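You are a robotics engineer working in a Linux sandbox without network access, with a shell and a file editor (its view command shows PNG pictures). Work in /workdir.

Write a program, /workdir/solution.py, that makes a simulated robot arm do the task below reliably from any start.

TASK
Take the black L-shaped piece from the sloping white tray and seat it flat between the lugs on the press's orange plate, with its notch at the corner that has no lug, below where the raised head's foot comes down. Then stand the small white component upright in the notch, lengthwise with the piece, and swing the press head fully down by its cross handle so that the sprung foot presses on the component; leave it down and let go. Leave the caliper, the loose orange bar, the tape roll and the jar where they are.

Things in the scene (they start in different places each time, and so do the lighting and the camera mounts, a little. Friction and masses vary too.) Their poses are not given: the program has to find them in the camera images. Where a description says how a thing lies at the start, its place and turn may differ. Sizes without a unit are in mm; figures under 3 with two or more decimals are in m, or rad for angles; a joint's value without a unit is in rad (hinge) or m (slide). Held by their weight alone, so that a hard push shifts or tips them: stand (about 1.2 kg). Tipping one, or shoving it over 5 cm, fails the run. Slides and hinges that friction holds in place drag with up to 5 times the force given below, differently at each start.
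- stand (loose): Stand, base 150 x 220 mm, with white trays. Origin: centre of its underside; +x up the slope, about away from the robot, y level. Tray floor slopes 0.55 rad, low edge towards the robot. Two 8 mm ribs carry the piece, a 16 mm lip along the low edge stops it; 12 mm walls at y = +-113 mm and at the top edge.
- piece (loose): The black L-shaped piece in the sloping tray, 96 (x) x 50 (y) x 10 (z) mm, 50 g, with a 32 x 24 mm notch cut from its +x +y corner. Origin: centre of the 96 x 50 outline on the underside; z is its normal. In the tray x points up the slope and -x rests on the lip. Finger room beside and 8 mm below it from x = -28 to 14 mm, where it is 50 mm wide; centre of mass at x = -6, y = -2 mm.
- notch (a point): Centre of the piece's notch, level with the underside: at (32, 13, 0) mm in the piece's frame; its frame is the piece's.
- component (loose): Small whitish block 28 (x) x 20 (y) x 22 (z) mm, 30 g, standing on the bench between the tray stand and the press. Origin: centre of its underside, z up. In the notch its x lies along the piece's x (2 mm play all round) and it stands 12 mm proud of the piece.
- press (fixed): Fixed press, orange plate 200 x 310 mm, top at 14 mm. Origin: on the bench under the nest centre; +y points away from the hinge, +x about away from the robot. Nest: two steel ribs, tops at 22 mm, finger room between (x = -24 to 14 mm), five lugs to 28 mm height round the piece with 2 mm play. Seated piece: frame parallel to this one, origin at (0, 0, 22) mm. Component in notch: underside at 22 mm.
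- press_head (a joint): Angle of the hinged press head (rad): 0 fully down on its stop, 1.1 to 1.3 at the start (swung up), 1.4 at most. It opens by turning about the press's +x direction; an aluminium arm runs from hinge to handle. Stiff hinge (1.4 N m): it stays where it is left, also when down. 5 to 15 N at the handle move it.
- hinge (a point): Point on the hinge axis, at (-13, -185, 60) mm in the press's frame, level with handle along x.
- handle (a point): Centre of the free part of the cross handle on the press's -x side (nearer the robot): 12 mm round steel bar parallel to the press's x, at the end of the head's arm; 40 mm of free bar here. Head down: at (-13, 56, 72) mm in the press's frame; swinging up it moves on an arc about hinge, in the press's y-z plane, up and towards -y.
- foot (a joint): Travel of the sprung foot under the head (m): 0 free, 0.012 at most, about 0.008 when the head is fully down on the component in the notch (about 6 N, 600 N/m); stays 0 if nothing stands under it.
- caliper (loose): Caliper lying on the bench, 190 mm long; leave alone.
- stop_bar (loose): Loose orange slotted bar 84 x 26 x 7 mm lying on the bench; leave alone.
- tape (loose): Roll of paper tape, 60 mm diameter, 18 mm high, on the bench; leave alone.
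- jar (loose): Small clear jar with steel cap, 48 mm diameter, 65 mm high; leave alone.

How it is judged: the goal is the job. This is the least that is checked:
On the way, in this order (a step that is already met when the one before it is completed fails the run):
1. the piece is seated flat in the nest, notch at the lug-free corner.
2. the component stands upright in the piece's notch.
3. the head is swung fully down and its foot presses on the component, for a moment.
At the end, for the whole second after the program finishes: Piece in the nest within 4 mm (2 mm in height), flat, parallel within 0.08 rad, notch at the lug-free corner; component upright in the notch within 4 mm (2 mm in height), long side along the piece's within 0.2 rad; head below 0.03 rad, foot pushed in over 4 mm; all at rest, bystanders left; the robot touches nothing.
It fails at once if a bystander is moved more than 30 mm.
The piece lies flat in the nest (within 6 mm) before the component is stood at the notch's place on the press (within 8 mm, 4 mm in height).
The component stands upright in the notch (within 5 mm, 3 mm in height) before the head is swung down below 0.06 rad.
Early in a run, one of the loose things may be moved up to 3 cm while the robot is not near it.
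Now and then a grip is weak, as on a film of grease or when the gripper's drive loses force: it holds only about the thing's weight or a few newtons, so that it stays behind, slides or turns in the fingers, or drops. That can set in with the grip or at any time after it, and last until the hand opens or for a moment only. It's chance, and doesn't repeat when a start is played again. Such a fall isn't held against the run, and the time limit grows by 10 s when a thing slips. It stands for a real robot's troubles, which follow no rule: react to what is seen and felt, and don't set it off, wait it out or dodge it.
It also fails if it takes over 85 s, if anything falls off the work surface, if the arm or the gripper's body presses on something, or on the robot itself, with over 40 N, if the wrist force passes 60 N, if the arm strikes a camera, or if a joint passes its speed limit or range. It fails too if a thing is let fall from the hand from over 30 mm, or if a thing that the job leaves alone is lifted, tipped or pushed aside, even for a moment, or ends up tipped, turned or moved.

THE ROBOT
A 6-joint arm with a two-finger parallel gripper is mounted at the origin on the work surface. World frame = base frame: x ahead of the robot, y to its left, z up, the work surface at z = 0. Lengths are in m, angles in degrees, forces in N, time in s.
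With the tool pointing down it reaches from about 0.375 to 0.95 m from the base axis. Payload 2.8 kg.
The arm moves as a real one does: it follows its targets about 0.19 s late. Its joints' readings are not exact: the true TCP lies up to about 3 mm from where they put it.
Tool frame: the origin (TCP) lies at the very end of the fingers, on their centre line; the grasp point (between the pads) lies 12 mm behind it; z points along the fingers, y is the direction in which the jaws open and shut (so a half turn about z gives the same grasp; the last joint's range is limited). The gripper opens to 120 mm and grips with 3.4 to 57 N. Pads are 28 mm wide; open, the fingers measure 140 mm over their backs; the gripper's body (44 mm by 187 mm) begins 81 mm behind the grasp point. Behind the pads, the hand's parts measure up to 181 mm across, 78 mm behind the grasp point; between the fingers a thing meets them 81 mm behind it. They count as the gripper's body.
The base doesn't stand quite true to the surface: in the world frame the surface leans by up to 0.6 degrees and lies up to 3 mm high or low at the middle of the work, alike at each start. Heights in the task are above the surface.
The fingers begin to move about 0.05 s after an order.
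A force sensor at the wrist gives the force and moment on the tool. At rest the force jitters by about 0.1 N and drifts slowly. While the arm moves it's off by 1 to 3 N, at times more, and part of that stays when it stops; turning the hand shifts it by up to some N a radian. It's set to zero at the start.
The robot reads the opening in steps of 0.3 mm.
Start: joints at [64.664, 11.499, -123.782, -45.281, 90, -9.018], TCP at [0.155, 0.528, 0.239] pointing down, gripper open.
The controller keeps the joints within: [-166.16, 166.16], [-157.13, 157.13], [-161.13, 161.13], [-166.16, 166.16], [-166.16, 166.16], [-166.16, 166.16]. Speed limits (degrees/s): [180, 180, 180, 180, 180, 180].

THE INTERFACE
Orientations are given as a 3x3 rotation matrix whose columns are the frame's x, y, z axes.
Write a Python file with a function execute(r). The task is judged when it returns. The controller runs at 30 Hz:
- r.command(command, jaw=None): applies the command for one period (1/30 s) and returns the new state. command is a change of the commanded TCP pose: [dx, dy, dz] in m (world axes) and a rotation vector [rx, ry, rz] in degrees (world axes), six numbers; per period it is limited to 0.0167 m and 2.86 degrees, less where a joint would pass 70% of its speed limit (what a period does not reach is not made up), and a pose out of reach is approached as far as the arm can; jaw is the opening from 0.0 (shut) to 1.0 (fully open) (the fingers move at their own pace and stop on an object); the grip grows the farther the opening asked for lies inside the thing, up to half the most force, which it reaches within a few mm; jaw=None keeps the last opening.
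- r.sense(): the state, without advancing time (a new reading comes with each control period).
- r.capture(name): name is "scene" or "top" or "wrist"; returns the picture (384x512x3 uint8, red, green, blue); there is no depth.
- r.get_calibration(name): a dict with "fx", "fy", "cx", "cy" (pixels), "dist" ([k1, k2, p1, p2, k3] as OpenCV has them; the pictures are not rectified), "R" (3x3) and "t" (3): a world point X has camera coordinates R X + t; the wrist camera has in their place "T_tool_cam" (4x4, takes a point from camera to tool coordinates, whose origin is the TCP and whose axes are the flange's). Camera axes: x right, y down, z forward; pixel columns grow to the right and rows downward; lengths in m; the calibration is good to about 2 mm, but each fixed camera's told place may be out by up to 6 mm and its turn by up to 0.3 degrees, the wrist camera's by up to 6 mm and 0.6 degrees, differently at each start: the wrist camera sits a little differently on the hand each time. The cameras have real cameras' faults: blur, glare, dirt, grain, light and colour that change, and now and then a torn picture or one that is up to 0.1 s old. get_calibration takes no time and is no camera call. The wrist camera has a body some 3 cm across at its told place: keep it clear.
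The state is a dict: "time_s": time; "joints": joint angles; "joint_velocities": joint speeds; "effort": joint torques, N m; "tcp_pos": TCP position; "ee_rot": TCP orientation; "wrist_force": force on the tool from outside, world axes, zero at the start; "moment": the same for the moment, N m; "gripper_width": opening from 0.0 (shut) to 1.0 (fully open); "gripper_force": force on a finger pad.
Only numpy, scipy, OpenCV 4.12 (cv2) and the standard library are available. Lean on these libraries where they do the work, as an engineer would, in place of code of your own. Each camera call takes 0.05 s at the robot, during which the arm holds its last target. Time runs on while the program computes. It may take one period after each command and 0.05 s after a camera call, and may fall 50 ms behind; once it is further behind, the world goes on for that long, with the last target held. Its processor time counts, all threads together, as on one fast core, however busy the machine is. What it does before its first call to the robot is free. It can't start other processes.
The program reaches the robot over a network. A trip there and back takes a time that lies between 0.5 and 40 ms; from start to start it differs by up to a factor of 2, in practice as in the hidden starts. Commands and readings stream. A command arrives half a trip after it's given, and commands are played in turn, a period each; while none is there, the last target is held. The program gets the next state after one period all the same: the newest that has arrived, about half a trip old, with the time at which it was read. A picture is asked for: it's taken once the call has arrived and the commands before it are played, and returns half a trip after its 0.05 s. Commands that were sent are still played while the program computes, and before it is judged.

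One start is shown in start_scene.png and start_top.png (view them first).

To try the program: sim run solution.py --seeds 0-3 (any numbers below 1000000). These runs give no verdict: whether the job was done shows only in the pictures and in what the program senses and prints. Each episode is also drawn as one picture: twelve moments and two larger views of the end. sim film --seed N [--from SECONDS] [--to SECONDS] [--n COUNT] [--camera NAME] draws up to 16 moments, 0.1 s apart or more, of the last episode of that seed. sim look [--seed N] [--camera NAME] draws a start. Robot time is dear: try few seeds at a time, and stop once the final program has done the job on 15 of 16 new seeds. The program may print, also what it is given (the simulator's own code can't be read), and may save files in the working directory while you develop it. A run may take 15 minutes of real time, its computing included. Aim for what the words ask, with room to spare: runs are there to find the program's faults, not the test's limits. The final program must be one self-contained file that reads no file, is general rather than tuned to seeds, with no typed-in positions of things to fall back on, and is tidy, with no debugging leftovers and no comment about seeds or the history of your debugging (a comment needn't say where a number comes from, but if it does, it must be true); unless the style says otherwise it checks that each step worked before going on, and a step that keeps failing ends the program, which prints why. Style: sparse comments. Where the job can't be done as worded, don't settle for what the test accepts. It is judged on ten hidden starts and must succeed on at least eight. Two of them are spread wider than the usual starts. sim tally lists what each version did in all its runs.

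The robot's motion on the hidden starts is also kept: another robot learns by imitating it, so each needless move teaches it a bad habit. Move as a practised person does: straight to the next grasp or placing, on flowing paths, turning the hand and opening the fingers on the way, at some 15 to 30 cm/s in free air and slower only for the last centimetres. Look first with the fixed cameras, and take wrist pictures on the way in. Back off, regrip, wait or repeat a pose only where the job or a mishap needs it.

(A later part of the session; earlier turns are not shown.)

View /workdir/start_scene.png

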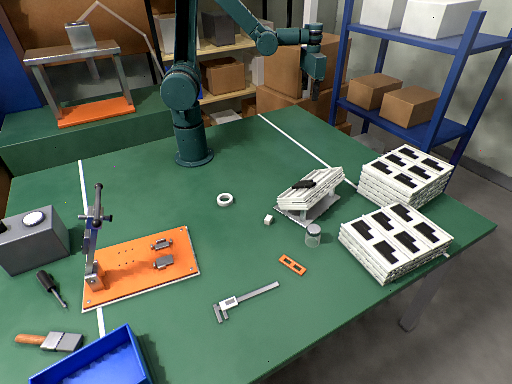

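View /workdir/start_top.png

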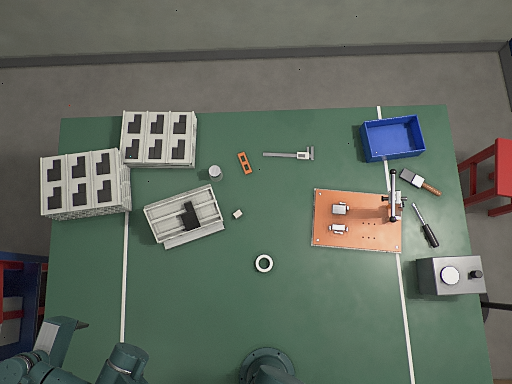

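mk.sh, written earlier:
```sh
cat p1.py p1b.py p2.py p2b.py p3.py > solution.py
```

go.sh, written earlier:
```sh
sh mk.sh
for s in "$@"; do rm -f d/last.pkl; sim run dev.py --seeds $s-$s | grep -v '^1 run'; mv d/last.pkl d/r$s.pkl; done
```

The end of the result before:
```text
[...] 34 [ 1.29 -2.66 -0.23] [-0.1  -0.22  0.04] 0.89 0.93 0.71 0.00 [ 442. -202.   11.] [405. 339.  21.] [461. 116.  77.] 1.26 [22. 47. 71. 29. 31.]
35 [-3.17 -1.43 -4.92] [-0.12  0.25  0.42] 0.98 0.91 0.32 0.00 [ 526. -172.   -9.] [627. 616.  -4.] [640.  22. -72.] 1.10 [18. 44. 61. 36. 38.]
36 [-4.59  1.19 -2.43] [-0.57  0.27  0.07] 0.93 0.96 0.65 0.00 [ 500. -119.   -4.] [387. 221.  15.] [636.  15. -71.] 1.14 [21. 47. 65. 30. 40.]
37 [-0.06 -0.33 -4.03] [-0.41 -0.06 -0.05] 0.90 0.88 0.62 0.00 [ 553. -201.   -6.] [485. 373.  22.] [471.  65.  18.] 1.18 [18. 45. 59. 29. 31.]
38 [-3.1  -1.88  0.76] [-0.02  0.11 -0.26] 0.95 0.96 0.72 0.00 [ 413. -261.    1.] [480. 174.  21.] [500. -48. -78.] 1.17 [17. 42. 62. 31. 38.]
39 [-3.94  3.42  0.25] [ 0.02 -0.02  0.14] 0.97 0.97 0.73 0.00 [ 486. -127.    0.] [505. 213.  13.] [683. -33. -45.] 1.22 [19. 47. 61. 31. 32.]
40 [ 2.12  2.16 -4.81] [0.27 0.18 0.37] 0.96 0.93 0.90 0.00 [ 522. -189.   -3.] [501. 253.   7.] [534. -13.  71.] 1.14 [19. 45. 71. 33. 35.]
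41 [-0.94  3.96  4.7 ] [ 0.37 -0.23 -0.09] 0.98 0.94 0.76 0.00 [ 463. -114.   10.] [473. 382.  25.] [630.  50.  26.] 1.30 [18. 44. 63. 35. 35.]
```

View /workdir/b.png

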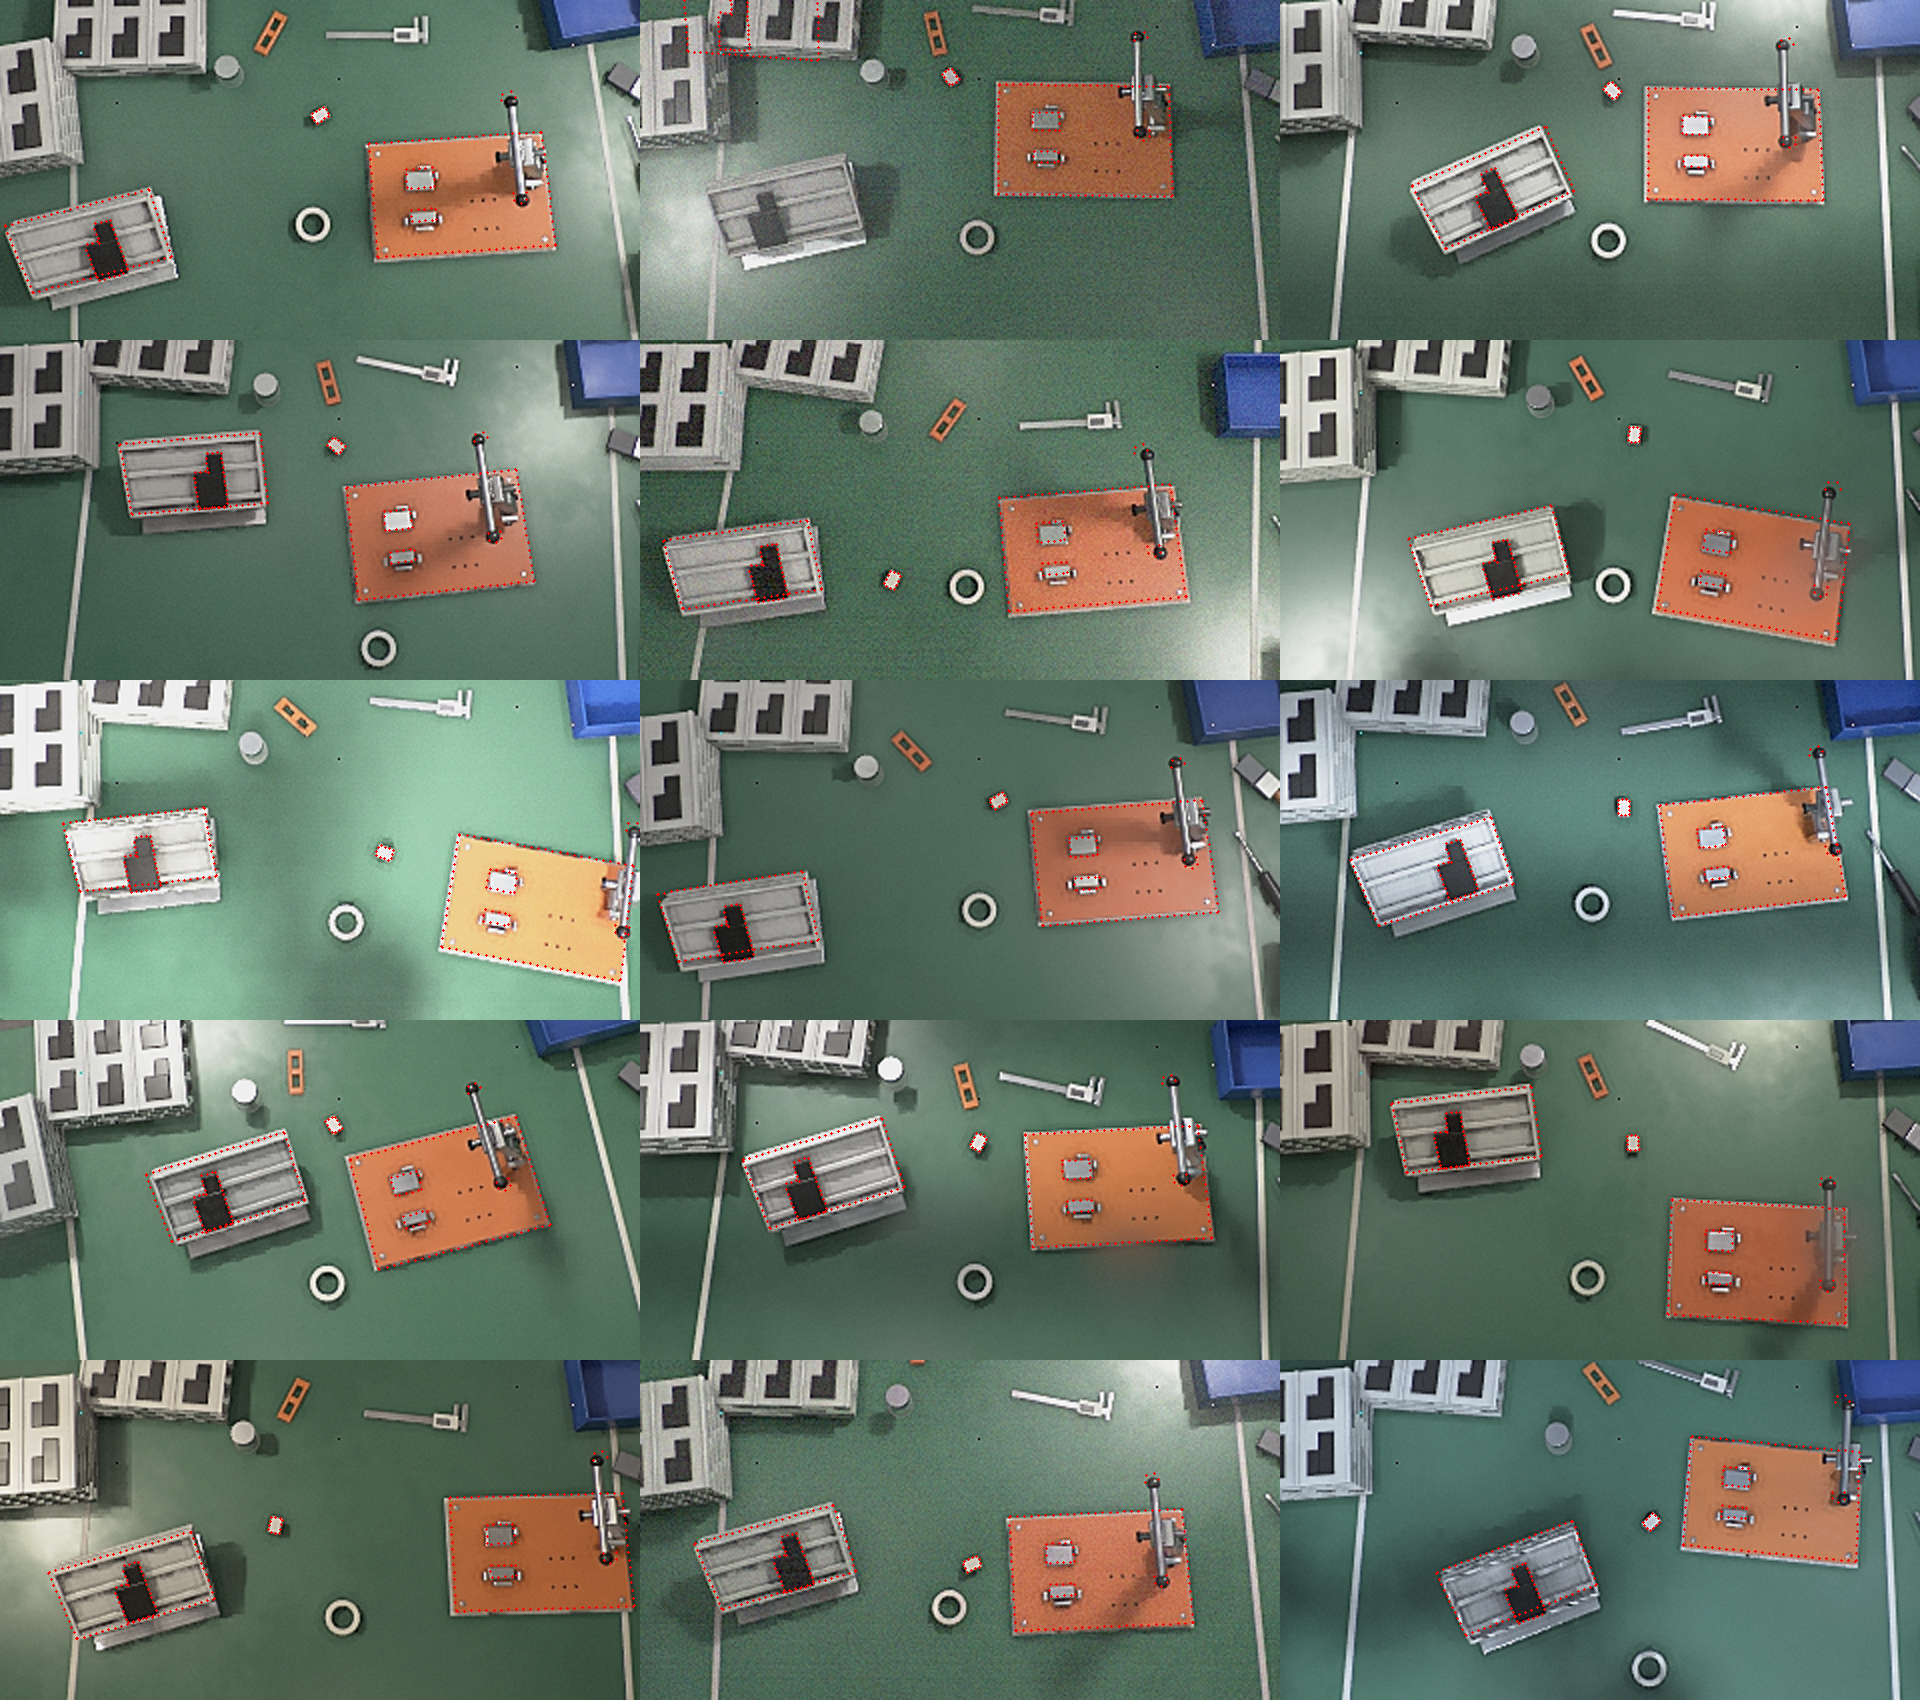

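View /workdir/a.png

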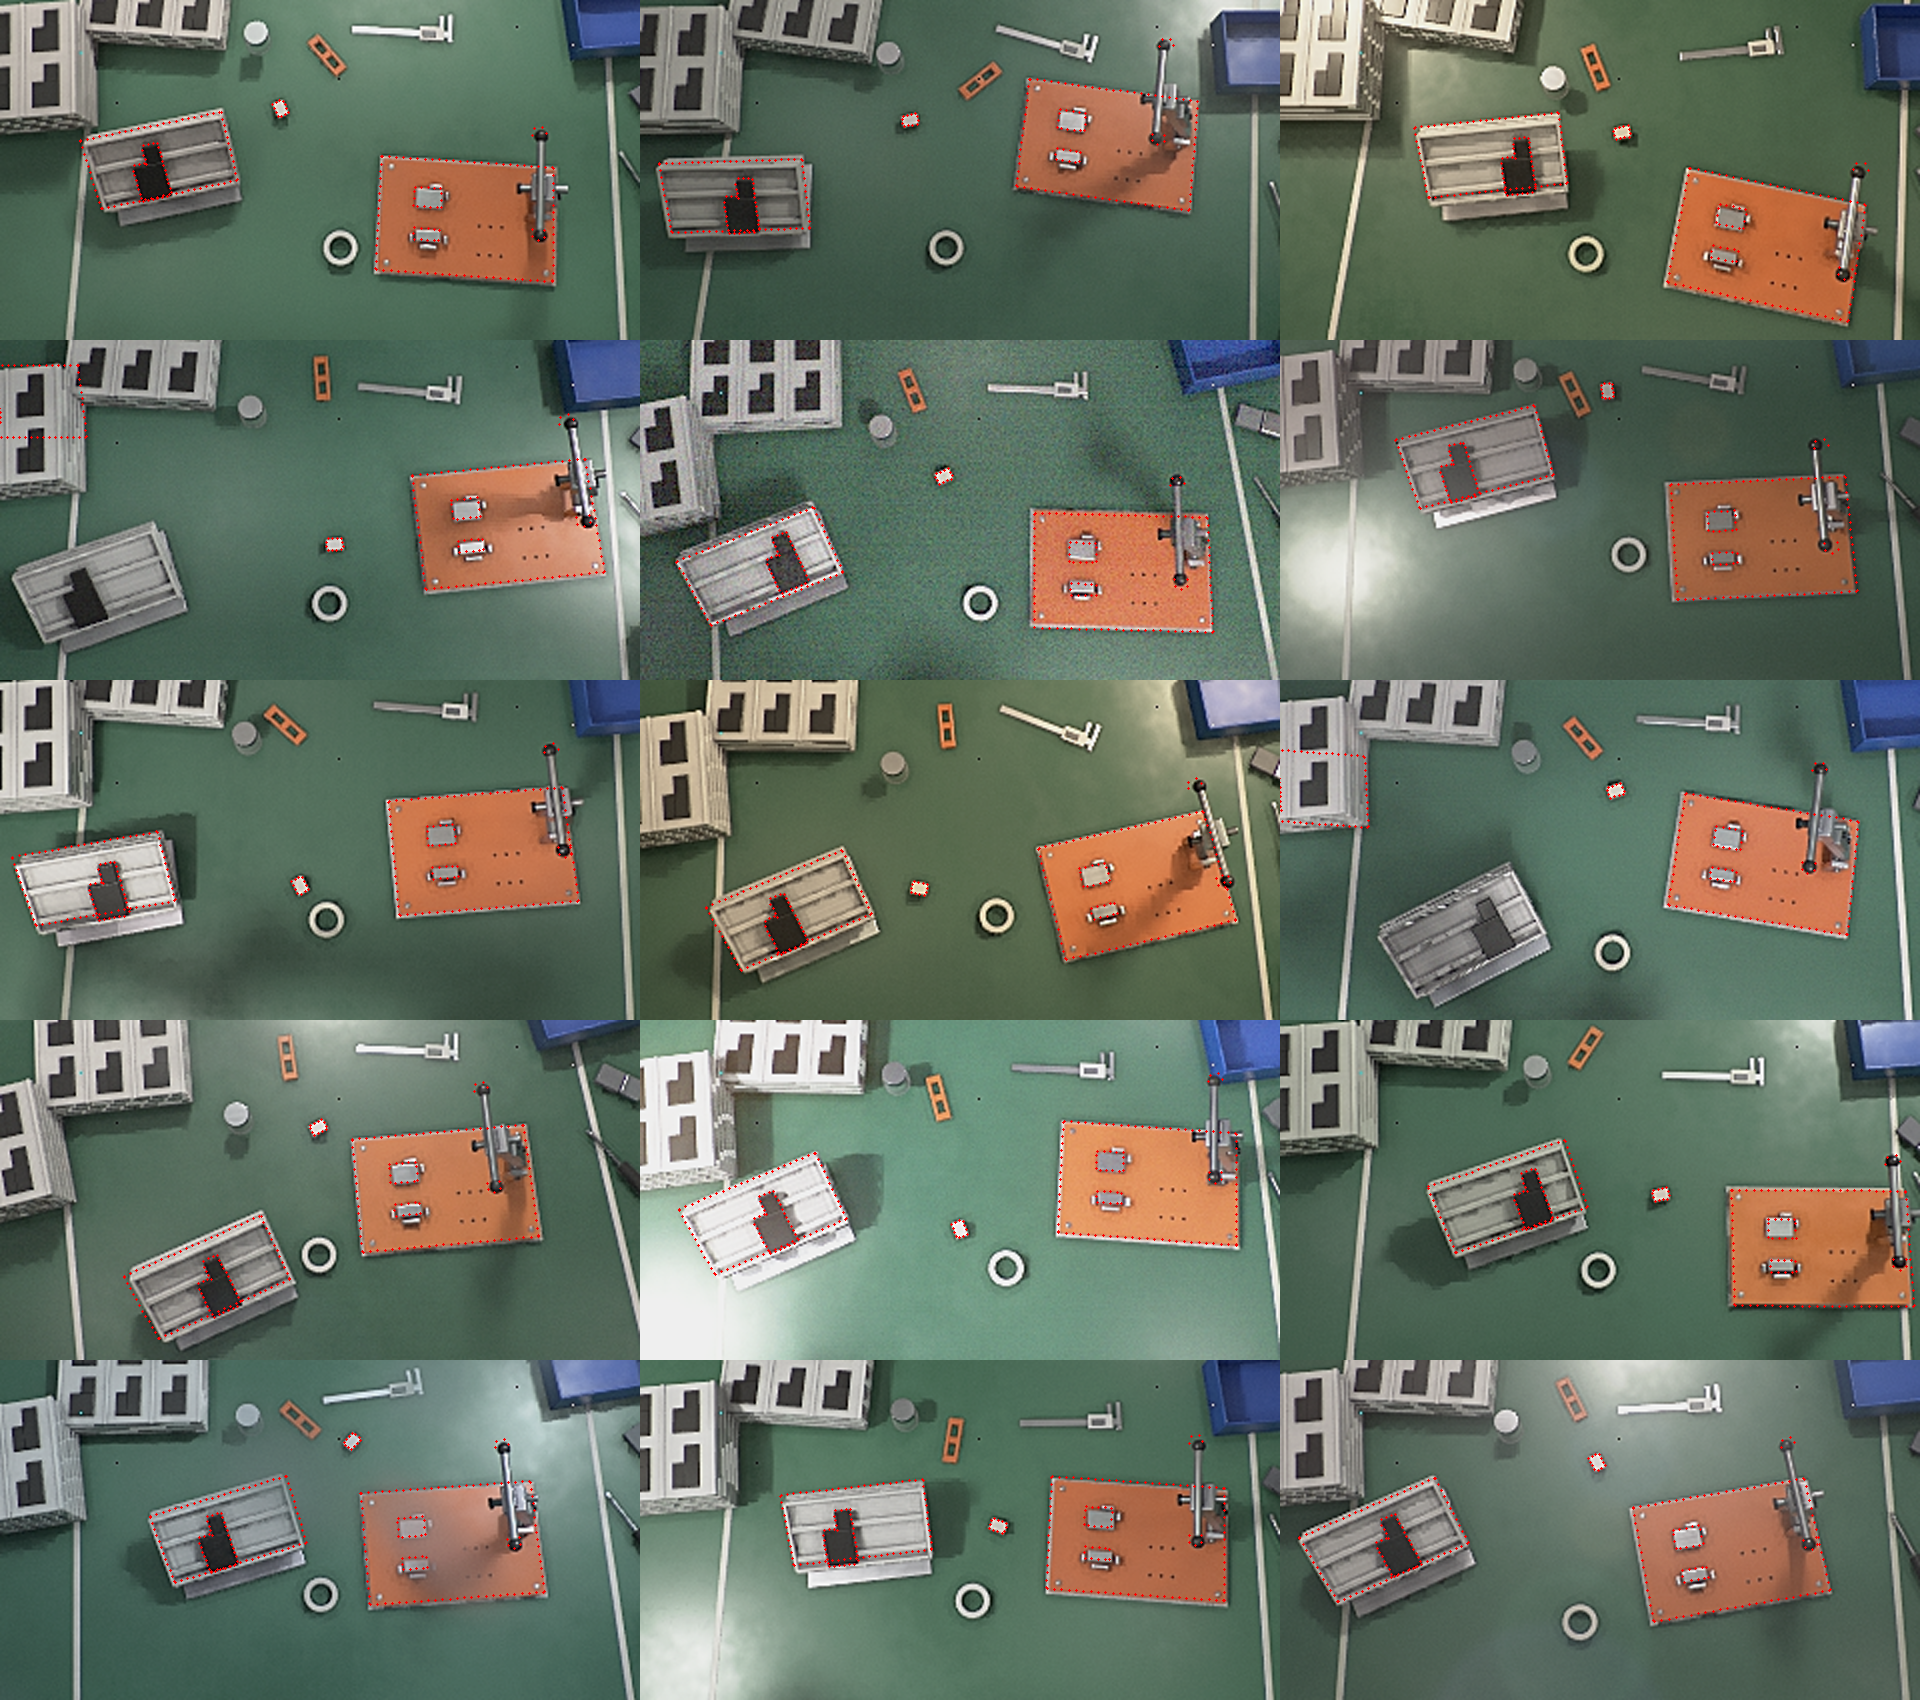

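```bash
cd /workdir; python3 - <<'E'
from ed import rep
rep('p2b.py',("def find_piece","def fit_on_slope"),'''def find_piece(top):
    """The one L in a tray of its own; those in the stacks have close neighbours."""
    plane, step = frame(0.55, 0.2, TRAY_LEVEL + 8 * MM), 4 * MM
    yaws = np.arange(-50, 71, 10) * DEG
    layers = [(box(-50, 55, -70, 70), 0), (PIECE * [np.cos(TRAY_SLOPE), 1], 1)]
    score, yaw = correlate(rectify(top, plane, 0.36, 0.52, step, -GREY), step, layers, yaws, 0)
    pale = rectify(top, plane, 0.36, 0.52, 2 * step, -SATURATION)
    stand, _ = correlate(pale, 2 * step, [(box(-65, 65, -118, 118), 1)], yaws, 25 * MM)
    score += cv2.resize(cv2.dilate(stand, np.ones((7, 13), np.uint8)), score.shape[::-1])
    found = []
    for T, value in peaks(score, yaw, plane, step, 4):
        start = T @ frame(pitch=TRAY_SLOPE) @ frame(z=-PIECE_HEIGHT)
        piece, quality = fit_on_slope([top], start, piece_edges, 1e-6, (3, 2))
        tray, tray_quality = fit_on_slope([top], find_tray(top, piece), tray_edges, 1e-6, (5, 2))
        piece[:3, :3] = tray[:3, :3]
        found.append((piece, (value + quality + tray_quality) / 4, tray))
    DBG.append(sorted([(round(float(f[1]),2),round(f[0][0,3],2).item(),round(f[0][1,3],2).item()) for f in found])[::-1])
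    return best(found)

DBG=[]
''',"""    return piece @ frame(*shifts[support.argmax()]), support.max()""","""    return piece @ frame(*shifts[support.argmax()])""")
rep('p3.py',"self.tray, _ = find_tray","self.tray = find_tray","piece_quality < 0.2","piece_quality < 0.5")
E
sh mk.sh; cat > t.py <<'E'
from off import *
import time
def fixed(img,c):
    T=np.eye(4);T[:3,:3]=c['R'];T[:3,3]=c['t'];return View(img,c,inv(T))
for s in range(42):
    d=pickle.load(open(f'd/s{s}.pkl','rb'));top=fixed(cv2.addWeighted(d['top'][0],.5,d['top'][1],.5,0),d['ctop']);t=time.time()
    p,q,tr=find_piece(top);print(s,round(yaw_of(p)/DEG),S.DBG[-1][:3],round(time.time()-t,2))
E
python3 t.py
```

```text
0 6 [(0.79, 0.47, 0.34), (0.51, 0.79, 0.36), (0.49, 0.64, 0.53)] 0.07
1 27 [(0.79, 0.56, 0.23), (0.54, 0.62, 0.62), (0.52, 0.63, 0.54)] 0.07
2 8 [(0.74, 0.53, 0.26), (0.48, 0.72, 0.62), (0.46, 0.78, 0.44)] 0.07
3 19 [(0.7, 0.5, 0.31), (0.37, 0.3, 0.72), (0.35, 0.24, 0.72)] 0.07
4 7 [(0.78, 0.47, 0.22), (0.59, 0.76, 0.35), (0.55, 0.62, 0.52)] 0.07
5 12 [(0.78, 0.59, 0.23), (0.6, 0.77, 0.36), (0.55, 0.63, 0.61)] 0.07
6 15 [(0.79, 0.39, 0.38), (0.58, 0.76, 0.36), (0.57, 0.63, 0.53)] 0.07
7 11 [(0.74, 0.47, 0.28), (0.51, 0.63, 0.53), (0.51, 0.62, 0.61)] 0.07
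8 24 [(0.79, 0.46, 0.3), (0.53, 0.64, 0.53), (0.51, 0.63, 0.61)] 0.06
9 23 [(0.76, 0.52, 0.22), (0.61, 0.77, 0.36), (0.54, 0.78, 0.44)] 0.07
10 9 [(0.85, 0.45, 0.24), (0.55, 0.62, 0.53), (0.54, 0.63, 0.61)] 0.07
11 6 [(0.82, 0.34, 0.32), (0.56, 0.76, 0.36), (0.55, 0.63, 0.53)] 0.07
12 10 [(0.75, 0.41, 0.4), (0.53, 0.63, 0.62), (0.52, 0.64, 0.53)] 0.06
13 16 [(0.6, 0.43, 0.37), (0.53, 0.78, 0.44), (0.52, 0.79, 0.36)] 0.06
14 26 [(0.75, 0.44, 0.21), (0.51, 0.71, 0.71), (0.51, 0.63, 0.53)] 0.07
15 7 [(0.79, 0.54, 0.25), (0.54, 0.63, 0.62), (0.54, 0.63, 0.53)] 0.06
16 14 [(0.76, 0.39, 0.35), (0.57, 0.62, 0.52), (0.53, 0.62, 0.61)] 0.06
17 14 [(0.82, 0.4, 0.22), (0.52, 0.62, 0.62), (0.51, 0.78, 0.36)] 0.06
18 8 [(0.8, 0.46, 0.36), (0.62, 0.77, 0.36), (0.54, 0.64, 0.53)] 0.06
19 8 [(0.81, 0.4, 0.41), (0.54, 0.72, 0.71), (0.53, 0.64, 0.53)] 0.06
20 18 [(0.83, 0.47, 0.26), (0.62, 0.77, 0.35), (0.56, 0.63, 0.52)] 0.06
21 7 [(0.77, 0.55, 0.22), (0.53, 0.72, 0.72), (0.52, 0.72, 0.63)] 0.06
22 20 [(0.72, 0.5, 0.31), (0.5, 0.63, 0.61), (0.49, 0.71, 0.62)] 0.06
23 8 [(0.76, 0.58, 0.29), (0.54, 0.64, 0.52), (0.52, 0.63, 0.61)] 0.06
24 17 [(0.7, 0.4, 0.37), (0.45, 0.7, 0.63), (0.44, 0.71, 0.71)] 0.07
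25 15 [(0.76, 0.44, 0.33), (0.61, 0.76, 0.36), (0.52, 0.63, 0.53)] 0.07
26 22 [(0.82, 0.39, 0.18), (0.54, 0.63, 0.53), (0.54, 0.62, 0.61)] 0.07
27 13 [(0.75, 0.49, 0.34), (0.5, 0.64, 0.53), (0.49, 0.79, 0.44)] 0.08
28 7 [(0.75, 0.43, 0.41), (0.51, 0.71, 0.71), (0.51, 0.63, 0.54)] 0.07
29 12 [(0.64, 0.5, 0.19), (0.43, 0.71, 0.62), (0.39, 0.5, 0.08)] 0.06
30 19 [(0.73, 0.38, 0.42), (0.55, 0.62, 0.61), (0.54, 0.63, 0.53)] 0.06
31 16 [(0.81, 0.48, 0.33), (0.62, 0.77, 0.36), (0.55, 0.64, 0.53)] 0.07
32 13 [(0.64, 0.56, 0.29), (0.46, 0.78, 0.37), (0.46, 0.71, 0.72)] 0.07
33 11 [(0.78, 0.42, 0.4), (0.58, 0.77, 0.36), (0.52, 0.64, 0.53)] 0.07
34 21 [(0.62, 0.41, 0.34), (0.47, 0.72, 0.53), (0.47, 0.71, 0.62)] 0.06
35 27 [(0.78, 0.39, 0.22), (0.59, 0.77, 0.36), (0.55, 0.64, 0.53)] 0.06
36 15 [(0.74, 0.39, 0.22), (0.52, 0.63, 0.53), (0.51, 0.72, 0.53)] 0.07
37 22 [(0.68, 0.49, 0.37), (0.57, 0.77, 0.44), (0.53, 0.79, 0.36)] 0.08
38 21 [(0.76, 0.48, 0.17), (0.52, 0.64, 0.53), (0.51, 0.72, 0.54)] 0.07
39 13 [(0.78, 0.5, 0.21), (0.53, 0.63, 0.53), (0.51, 0.72, 0.54)] 0.07
40 7 [(0.85, 0.5, 0.25), (0.52, 0.62, 0.6), (0.51, 0.78, 0.35)] 0.07
41 25 [(0.71, 0.47, 0.38), (0.48, 0.71, 0.54), (0.48, 0.63, 0.54)] 0.08
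```

```bash
cd /workdir; python3 - <<'E'
from ed import rep
rep('p2b.py',"""    score, yaw = correlate(rectify(top, plane, 0.36, 0.52, step, -GREY), step, layers, yaws, 0)
""","""    shape, yaw = correlate(rectify(top, plane, 0.36, 0.52, step, -GREY), step, layers, yaws, 0)
    distance = norm(grid(0.1, 0.1, step), axis=-1)
    neighbour = cv2.dilate(shape, (np.abs(distance - 0.09) < 0.006).astype(np.uint8))
""","    score += cv2.resize(cv2.dilate(stand, np.ones((7, 13), np.uint8)), score.shape[::-1])",
"""    stand = cv2.resize(cv2.dilate(stand, np.ones((7, 13), np.uint8)), shape.shape[::-1])
    score = shape + stand - np.maximum(neighbour - 0.3, 0)""")
rep('p3.py',"piece_quality < 0.5","piece_quality < 0.45")
E
sh mk.sh; python3 t.py | awk '{print $1,$3,$4,$5,$6,$NF}' | tr -d '[(),' | awk '{printf "%s:%.2f/%.2f(%s,%s) ", $1,$2,$5,$3,$4}'; echo
python3 - <<'E'
from ed import rep
s=open('p2b.py').read()
s='\n'.join(l for l in s.split('\n') if 'DBG' not in l)
open('p2b.py','w').write(s)
E
cat > clr.py <<'E'
from off import *
import sys
def boxd(P,c,h): return norm(np.maximum(abs(P-np.array(c)*MM)-np.array(h)*MM,0),axis=-1).min()
body=np.array([(x,y,z) for x in(-22,0,22) for y in range(-94,95,9) for z in range(-180,-89,10)]+[(66+x,y,-163+z) for x in(-15,15) for y in(-15,15) for z in(-15,15)]+[(40*np.cos(a),40*np.sin(a),z) for a in np.arange(0,6.3,.6) for z in(-190,-220,-250,-280)])*MM
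for s in sys.argv[1:]:
    log,pics,fits,cal=pickle.load(open(f'd/r{s}.pkl','rb'))
    P=[f for f in fits if f[1]=='see_nest'][-1][3];f=[f for f in fits if f[1]=='see_handle'][0];th=elevation_of(P,f[3][:3,3])-HANDLE_DOWN;tH=pics[f[0]][2]['time_s']
    j,view,_,_=load(s);pc=fits[0][3]@frame(pitch=.55);tray=find_tray(view(fits[0][0]),pc);H=P@frame(.032,-.185,.06,roll=th)
    dh=[];dt=[];dp=[];held=None;n=0
    for c,jw,st in log:
        T=np.eye(4);T[:3,:3]=st['ee_rot'];T[:3,3]=st['tcp_pos'];w=st['gripper_width']*60;t=st['time_s']
        fg=np.array([(x,sg*y,z) for x in(-14,14) for sg in(1,-1) for y in(w,w+10) for z in range(-90,1,10)])*MM
        A=apply(T,np.vstack([body,fg]))
        if t<tH:
            L=apply(inv(H),A);dh.append((min(boxd(L,(0,198,-8),(10,10,17)),boxd(L,(0,200,14),(21,23,22)),boxd(L,(0,241,12),(82,10,10)),boxd(L,(0,110,5),(13,110,14))),t))
        if norm(T[:3,3]-pc[:3,3])>.045: dt.append((boxd(apply(inv(tray),A),(9,0,-20),(64,117,26)),t))
        if held is None and st['gripper_force']>20: held=inv(T)@pc
        if held is not None and st['gripper_force']>20 and abs(w-25)<1 and norm(T[:3,3]-pc[:3,3])>.045: dp.append((boxd(apply(inv(tray)@T@held,PIECE_NEUTRAL[:,:3]*[1,1,0]),(9,0,-20),(64,117,26)),t))
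    print(s,'theta %.2f'%th,*['%s %.0f@%.1f'%(k,min(d)[0]*1e3,min(d)[1]) for k,d in(('head',dh),('hand-tray',dt),('piece-tray',dp))])
E
sh go.sh 26 36 23 33 13 | grep -v drawn; python3 pk.py 26 36 23 33 13; python3 clr.py 26 36 23 33 13 6 10 1
```

```text
0:0.79/0.44(0.47,0.34) 1:0.79/0.53(0.56,0.23) 2:0.74/0.35(0.53,0.26) 3:0.70/0.35(0.5,0.31) 4:0.78/0.43(0.47,0.22) 5:0.78/0.46(0.59,0.23) 6:0.79/0.53(0.39,0.38) 7:0.74/0.28(0.47,0.28) 8:0.79/0.36(0.46,0.3) 9:0.76/0.47(0.52,0.22) 10:0.85/0.45(0.45,0.24) 11:0.82/0.49(0.34,0.32) 12:0.75/0.52(0.41,0.4) 13:0.60/0.42(0.43,0.37) 14:0.75/0.51(0.44,0.21) 15:0.79/0.48(0.54,0.25) 16:0.76/0.48(0.39,0.35) 17:0.82/0.40(0.4,0.22) 18:0.80/0.56(0.46,0.36) 19:0.81/0.48(0.4,0.41) 20:0.83/0.56(0.47,0.26) 21:0.77/0.46(0.55,0.22) 22:0.72/0.44(0.5,0.31) 23:0.76/0.32(0.58,0.29) 24:0.70/0.38(0.4,0.37) 25:0.76/0.56(0.44,0.33) 26:0.82/0.55(0.39,0.18) 27:0.75/0.43(0.49,0.34) 28:0.75/0.48(0.43,0.41) 29:0.64/0.38(0.5,0.19) 30:0.73/0.45(0.38,0.42) 31:0.81/0.56(0.48,0.33) 32:0.64/0.36(0.56,0.29) 33:0.78/0.52(0.42,0.4) 34:0.62/0.21(0.41,0.34) 35:0.78/0.53(0.39,0.22) 36:0.74/0.43(0.39,0.22) 37:0.68/0.41(0.49,0.37) 38:0.76/0.28(0.48,0.17) 39:0.78/0.44(0.5,0.21) 40:0.85/0.49(0.5,0.25) 41:0.71/0.46(0.47,0.38) 
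seed 26: ran (24.72 s, 0.17 s of it while the program computed)
  peaks (forces smoothed over 0.04 s; joint_speed as a share of its limit): {'wrist_N': 25.37, 'joint_speed': 0.47}
  printed:
    piece left -0.3
    seated [  1.1   0.1  -0.    0.3 -19.1  -5.4] 0.87 put [-0.   0.2]
    plan [(1.4, 0, 54, 0.0), (1.9, 1, 93, 0.0)]
    plan [(0.7, 0, 66, 0.0), (1.2, 1, 105, 0.0)]
    held block [ 0.1  0.  -0.  -0.  -0.  -0.1] 0.78
    press again [-0.6 -0.4] 0.77
    block left 9.8
    block left 0.1
    block in [ 2.2  1.4  0.  -0.   0.  -2.8] 0.98
    swing drag 5.3 push 15.5 el 0.023 give [2.9 0.5 1.8] slack 0
    down -2.2
seed 36: ran (28.86 s, 0.25 s of it while the program computed)
  peaks (forces smoothed over 0.04 s; joint_speed as a share of its limit): {'wrist_N': 27.99, 'joint_speed': 0.5}
  printed:
    Try 1 to seat the piece: it slipped out of the fingers.
    piece left -0.8
    seated [ 1.  -0.1 -0.9 -3.4  7.2  2.8] 0.73 put [0.5 0.2]
    plan [(2.4, 0, 111, 0.0), (2.9, 1, 149, 0.0)]
    plan [(1.2, 0, 131, 0.0), (1.7, 1, 169, 0.0)]
    held block [ 1.1 -0.   0.1 -0.   0.1 -0.1] 1.0
    press again [-1.2 -0.4] 0.59
    block left 9.6
    block left -0.3
    block in [ 1.2  1.6  0.  -0.   0.  -5.3] 0.79
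    swing drag 5.3 push 16.0 el 0.032 give [2.1 2.4 1.5] slack 0
    down -1.8
seed 23: ran (26.94 s, 0.23 s of it while the program computed)
  peaks (forces smoothed over 0.04 s; joint_speed as a share of its limit): {'wrist_N': 26.66, 'joint_speed': 0.58}
  printed:
    piece left 4.2
    piece left 2.8
    seated [  0.5  -0.2  -1.2   0.4 -10.1   8. ] 0.74 put [ 0.4 -0. ]
    plan [(0.1, 0, 79, 0.0), (0.6, 1, 79, 0.0)]
    plan [(0.1, 0, 96, 0.0), (0.6, 1, 97, 0.0)]
    held block [ 0.8 -0.   0.1  0.   0.1  0. ] 0.94
    press again [-1.1 -0.1] 0.45
    block left 9.1
    block left -0.6
    block in [ 1.   1.7  0.  -0.   0.  -5.7] 0.79
    swing drag 5.5 push 16.4 el 0.032 give [3.6 2.3 2.1] slack 0
    down -2.6
seed 33: ran (24.95 s, 0.23 s of it while the program computed)
  peaks (forces smoothed over 0.04 s; joint_speed as a share of its limit): {'wrist_N': 25.79, 'joint_speed': 0.39}
  printed:
    piece left -3.8
    seated [ 0.1  0.6 -0.5 -1.   0.9  0.7] 0.69 put [-0.5  0.4]
    plan [(0.8, 0, 118, 0.0), (1.3, 1, 101, 0.0)]
    plan [(0.4, 0, 105, 0.0), (0.9, 1, 87, 0.0)]
    held block [ 0.5  0.  -0.  -0.  -0.   0. ] 0.61
    press again [-0.  -0.1] 0.83
    block left 0.3
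    block in [ 0.3 -0.5  0.  -0.   0.   1.1] 0.79
    swing drag 4.9 push 15.9 el 0.023 give [3.  2.2 2.5] slack 0
    down -2.4
seed 13: ran (31.62 s, 0.39 s of it while the program computed)
  peaks (forces smoothed over 0.04 s; joint_speed as a share of its limit): {'wrist_N': 28.39, 'joint_speed': 0.43}
  printed:
    piece left -0.6
    seated [ 0.8  0.3 -0.3  0.8  0.4  7.5] 0.59 put [0.5 0. ]
    Try 1 to seat the piece: the piece does not lie between the lugs.
    refound [  1.9   1.1  21.9  95.2  56.7 -14.7] 0.86
    piece left 1.9
    seated [ -0.4   0.4  -0.9  -2.2 -14.9  -5.4] 0.63 put [-0.4  0.5]
    plan [(1.2, 0, 129, 0.0), (1.7, 1, 131, 0.0)]
    plan [(0.7, 0, 150, 0.0), (1.2, 1, 150, 0.0)]
    held block [ 0.1  0.  -0.   0.  -0.  -0. ] 1.0
    press again [0.  0.2] 0.88
    block left -0.4
    block in [ 0.6 -0.   0.  -0.   0.  10.5] 0.88
    swing drag 5.7 push 16.3 el 0.021 give [2.7 1.1 1.6] slack 0
    down -2.1
26 [(18.6, 16), (20.9, 14), (22.2, 28)] j3 min -154.0 j4 -107.0
36 [(7.5, 9), (11.1, 10), (19.0, 8), (22.3, 14), (23.6, 9), (24.9, 13), (26.3, 30)] j3 min -154.0 j4 -107.0
23 [(21.2, 24), (22.9, 14), (24.3, 28)] j3 min -156.0 j4 -130.0
33 [(14.7, 8), (19.0, 22), (20.9, 14), (22.4, 27)] j3 min -152.0 j4 -137.0
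13 [(21.4, 8), (25.8, 13), (27.7, 16), (29.0, 30)] j3 min -145.0 j4 -135.0
26 theta 1.21 head 16@8.3 hand-tray 4@4.9 piece-tray 9@4.9
36 theta 1.15 head 7@11.7 hand-tray 3@8.4 piece-tray 9@8.4
23 theta 1.21 head 15@8.2 hand-tray 29@4.5 piece-tray 32@4.5
Traceback (most recent call last):
  File "/workdir/clr.py", line 19, in <module>
    print(s,'theta %.2f'%th,*['%s %.0f@%.1f'%(k,min(d)[0]*1e3,min(d)[1]) for k,d in(('head',dh),('hand-tray',dt),('piece-tray',dp))])
                                                ~~~^^^
ValueError: min() iterable argument is empty
```

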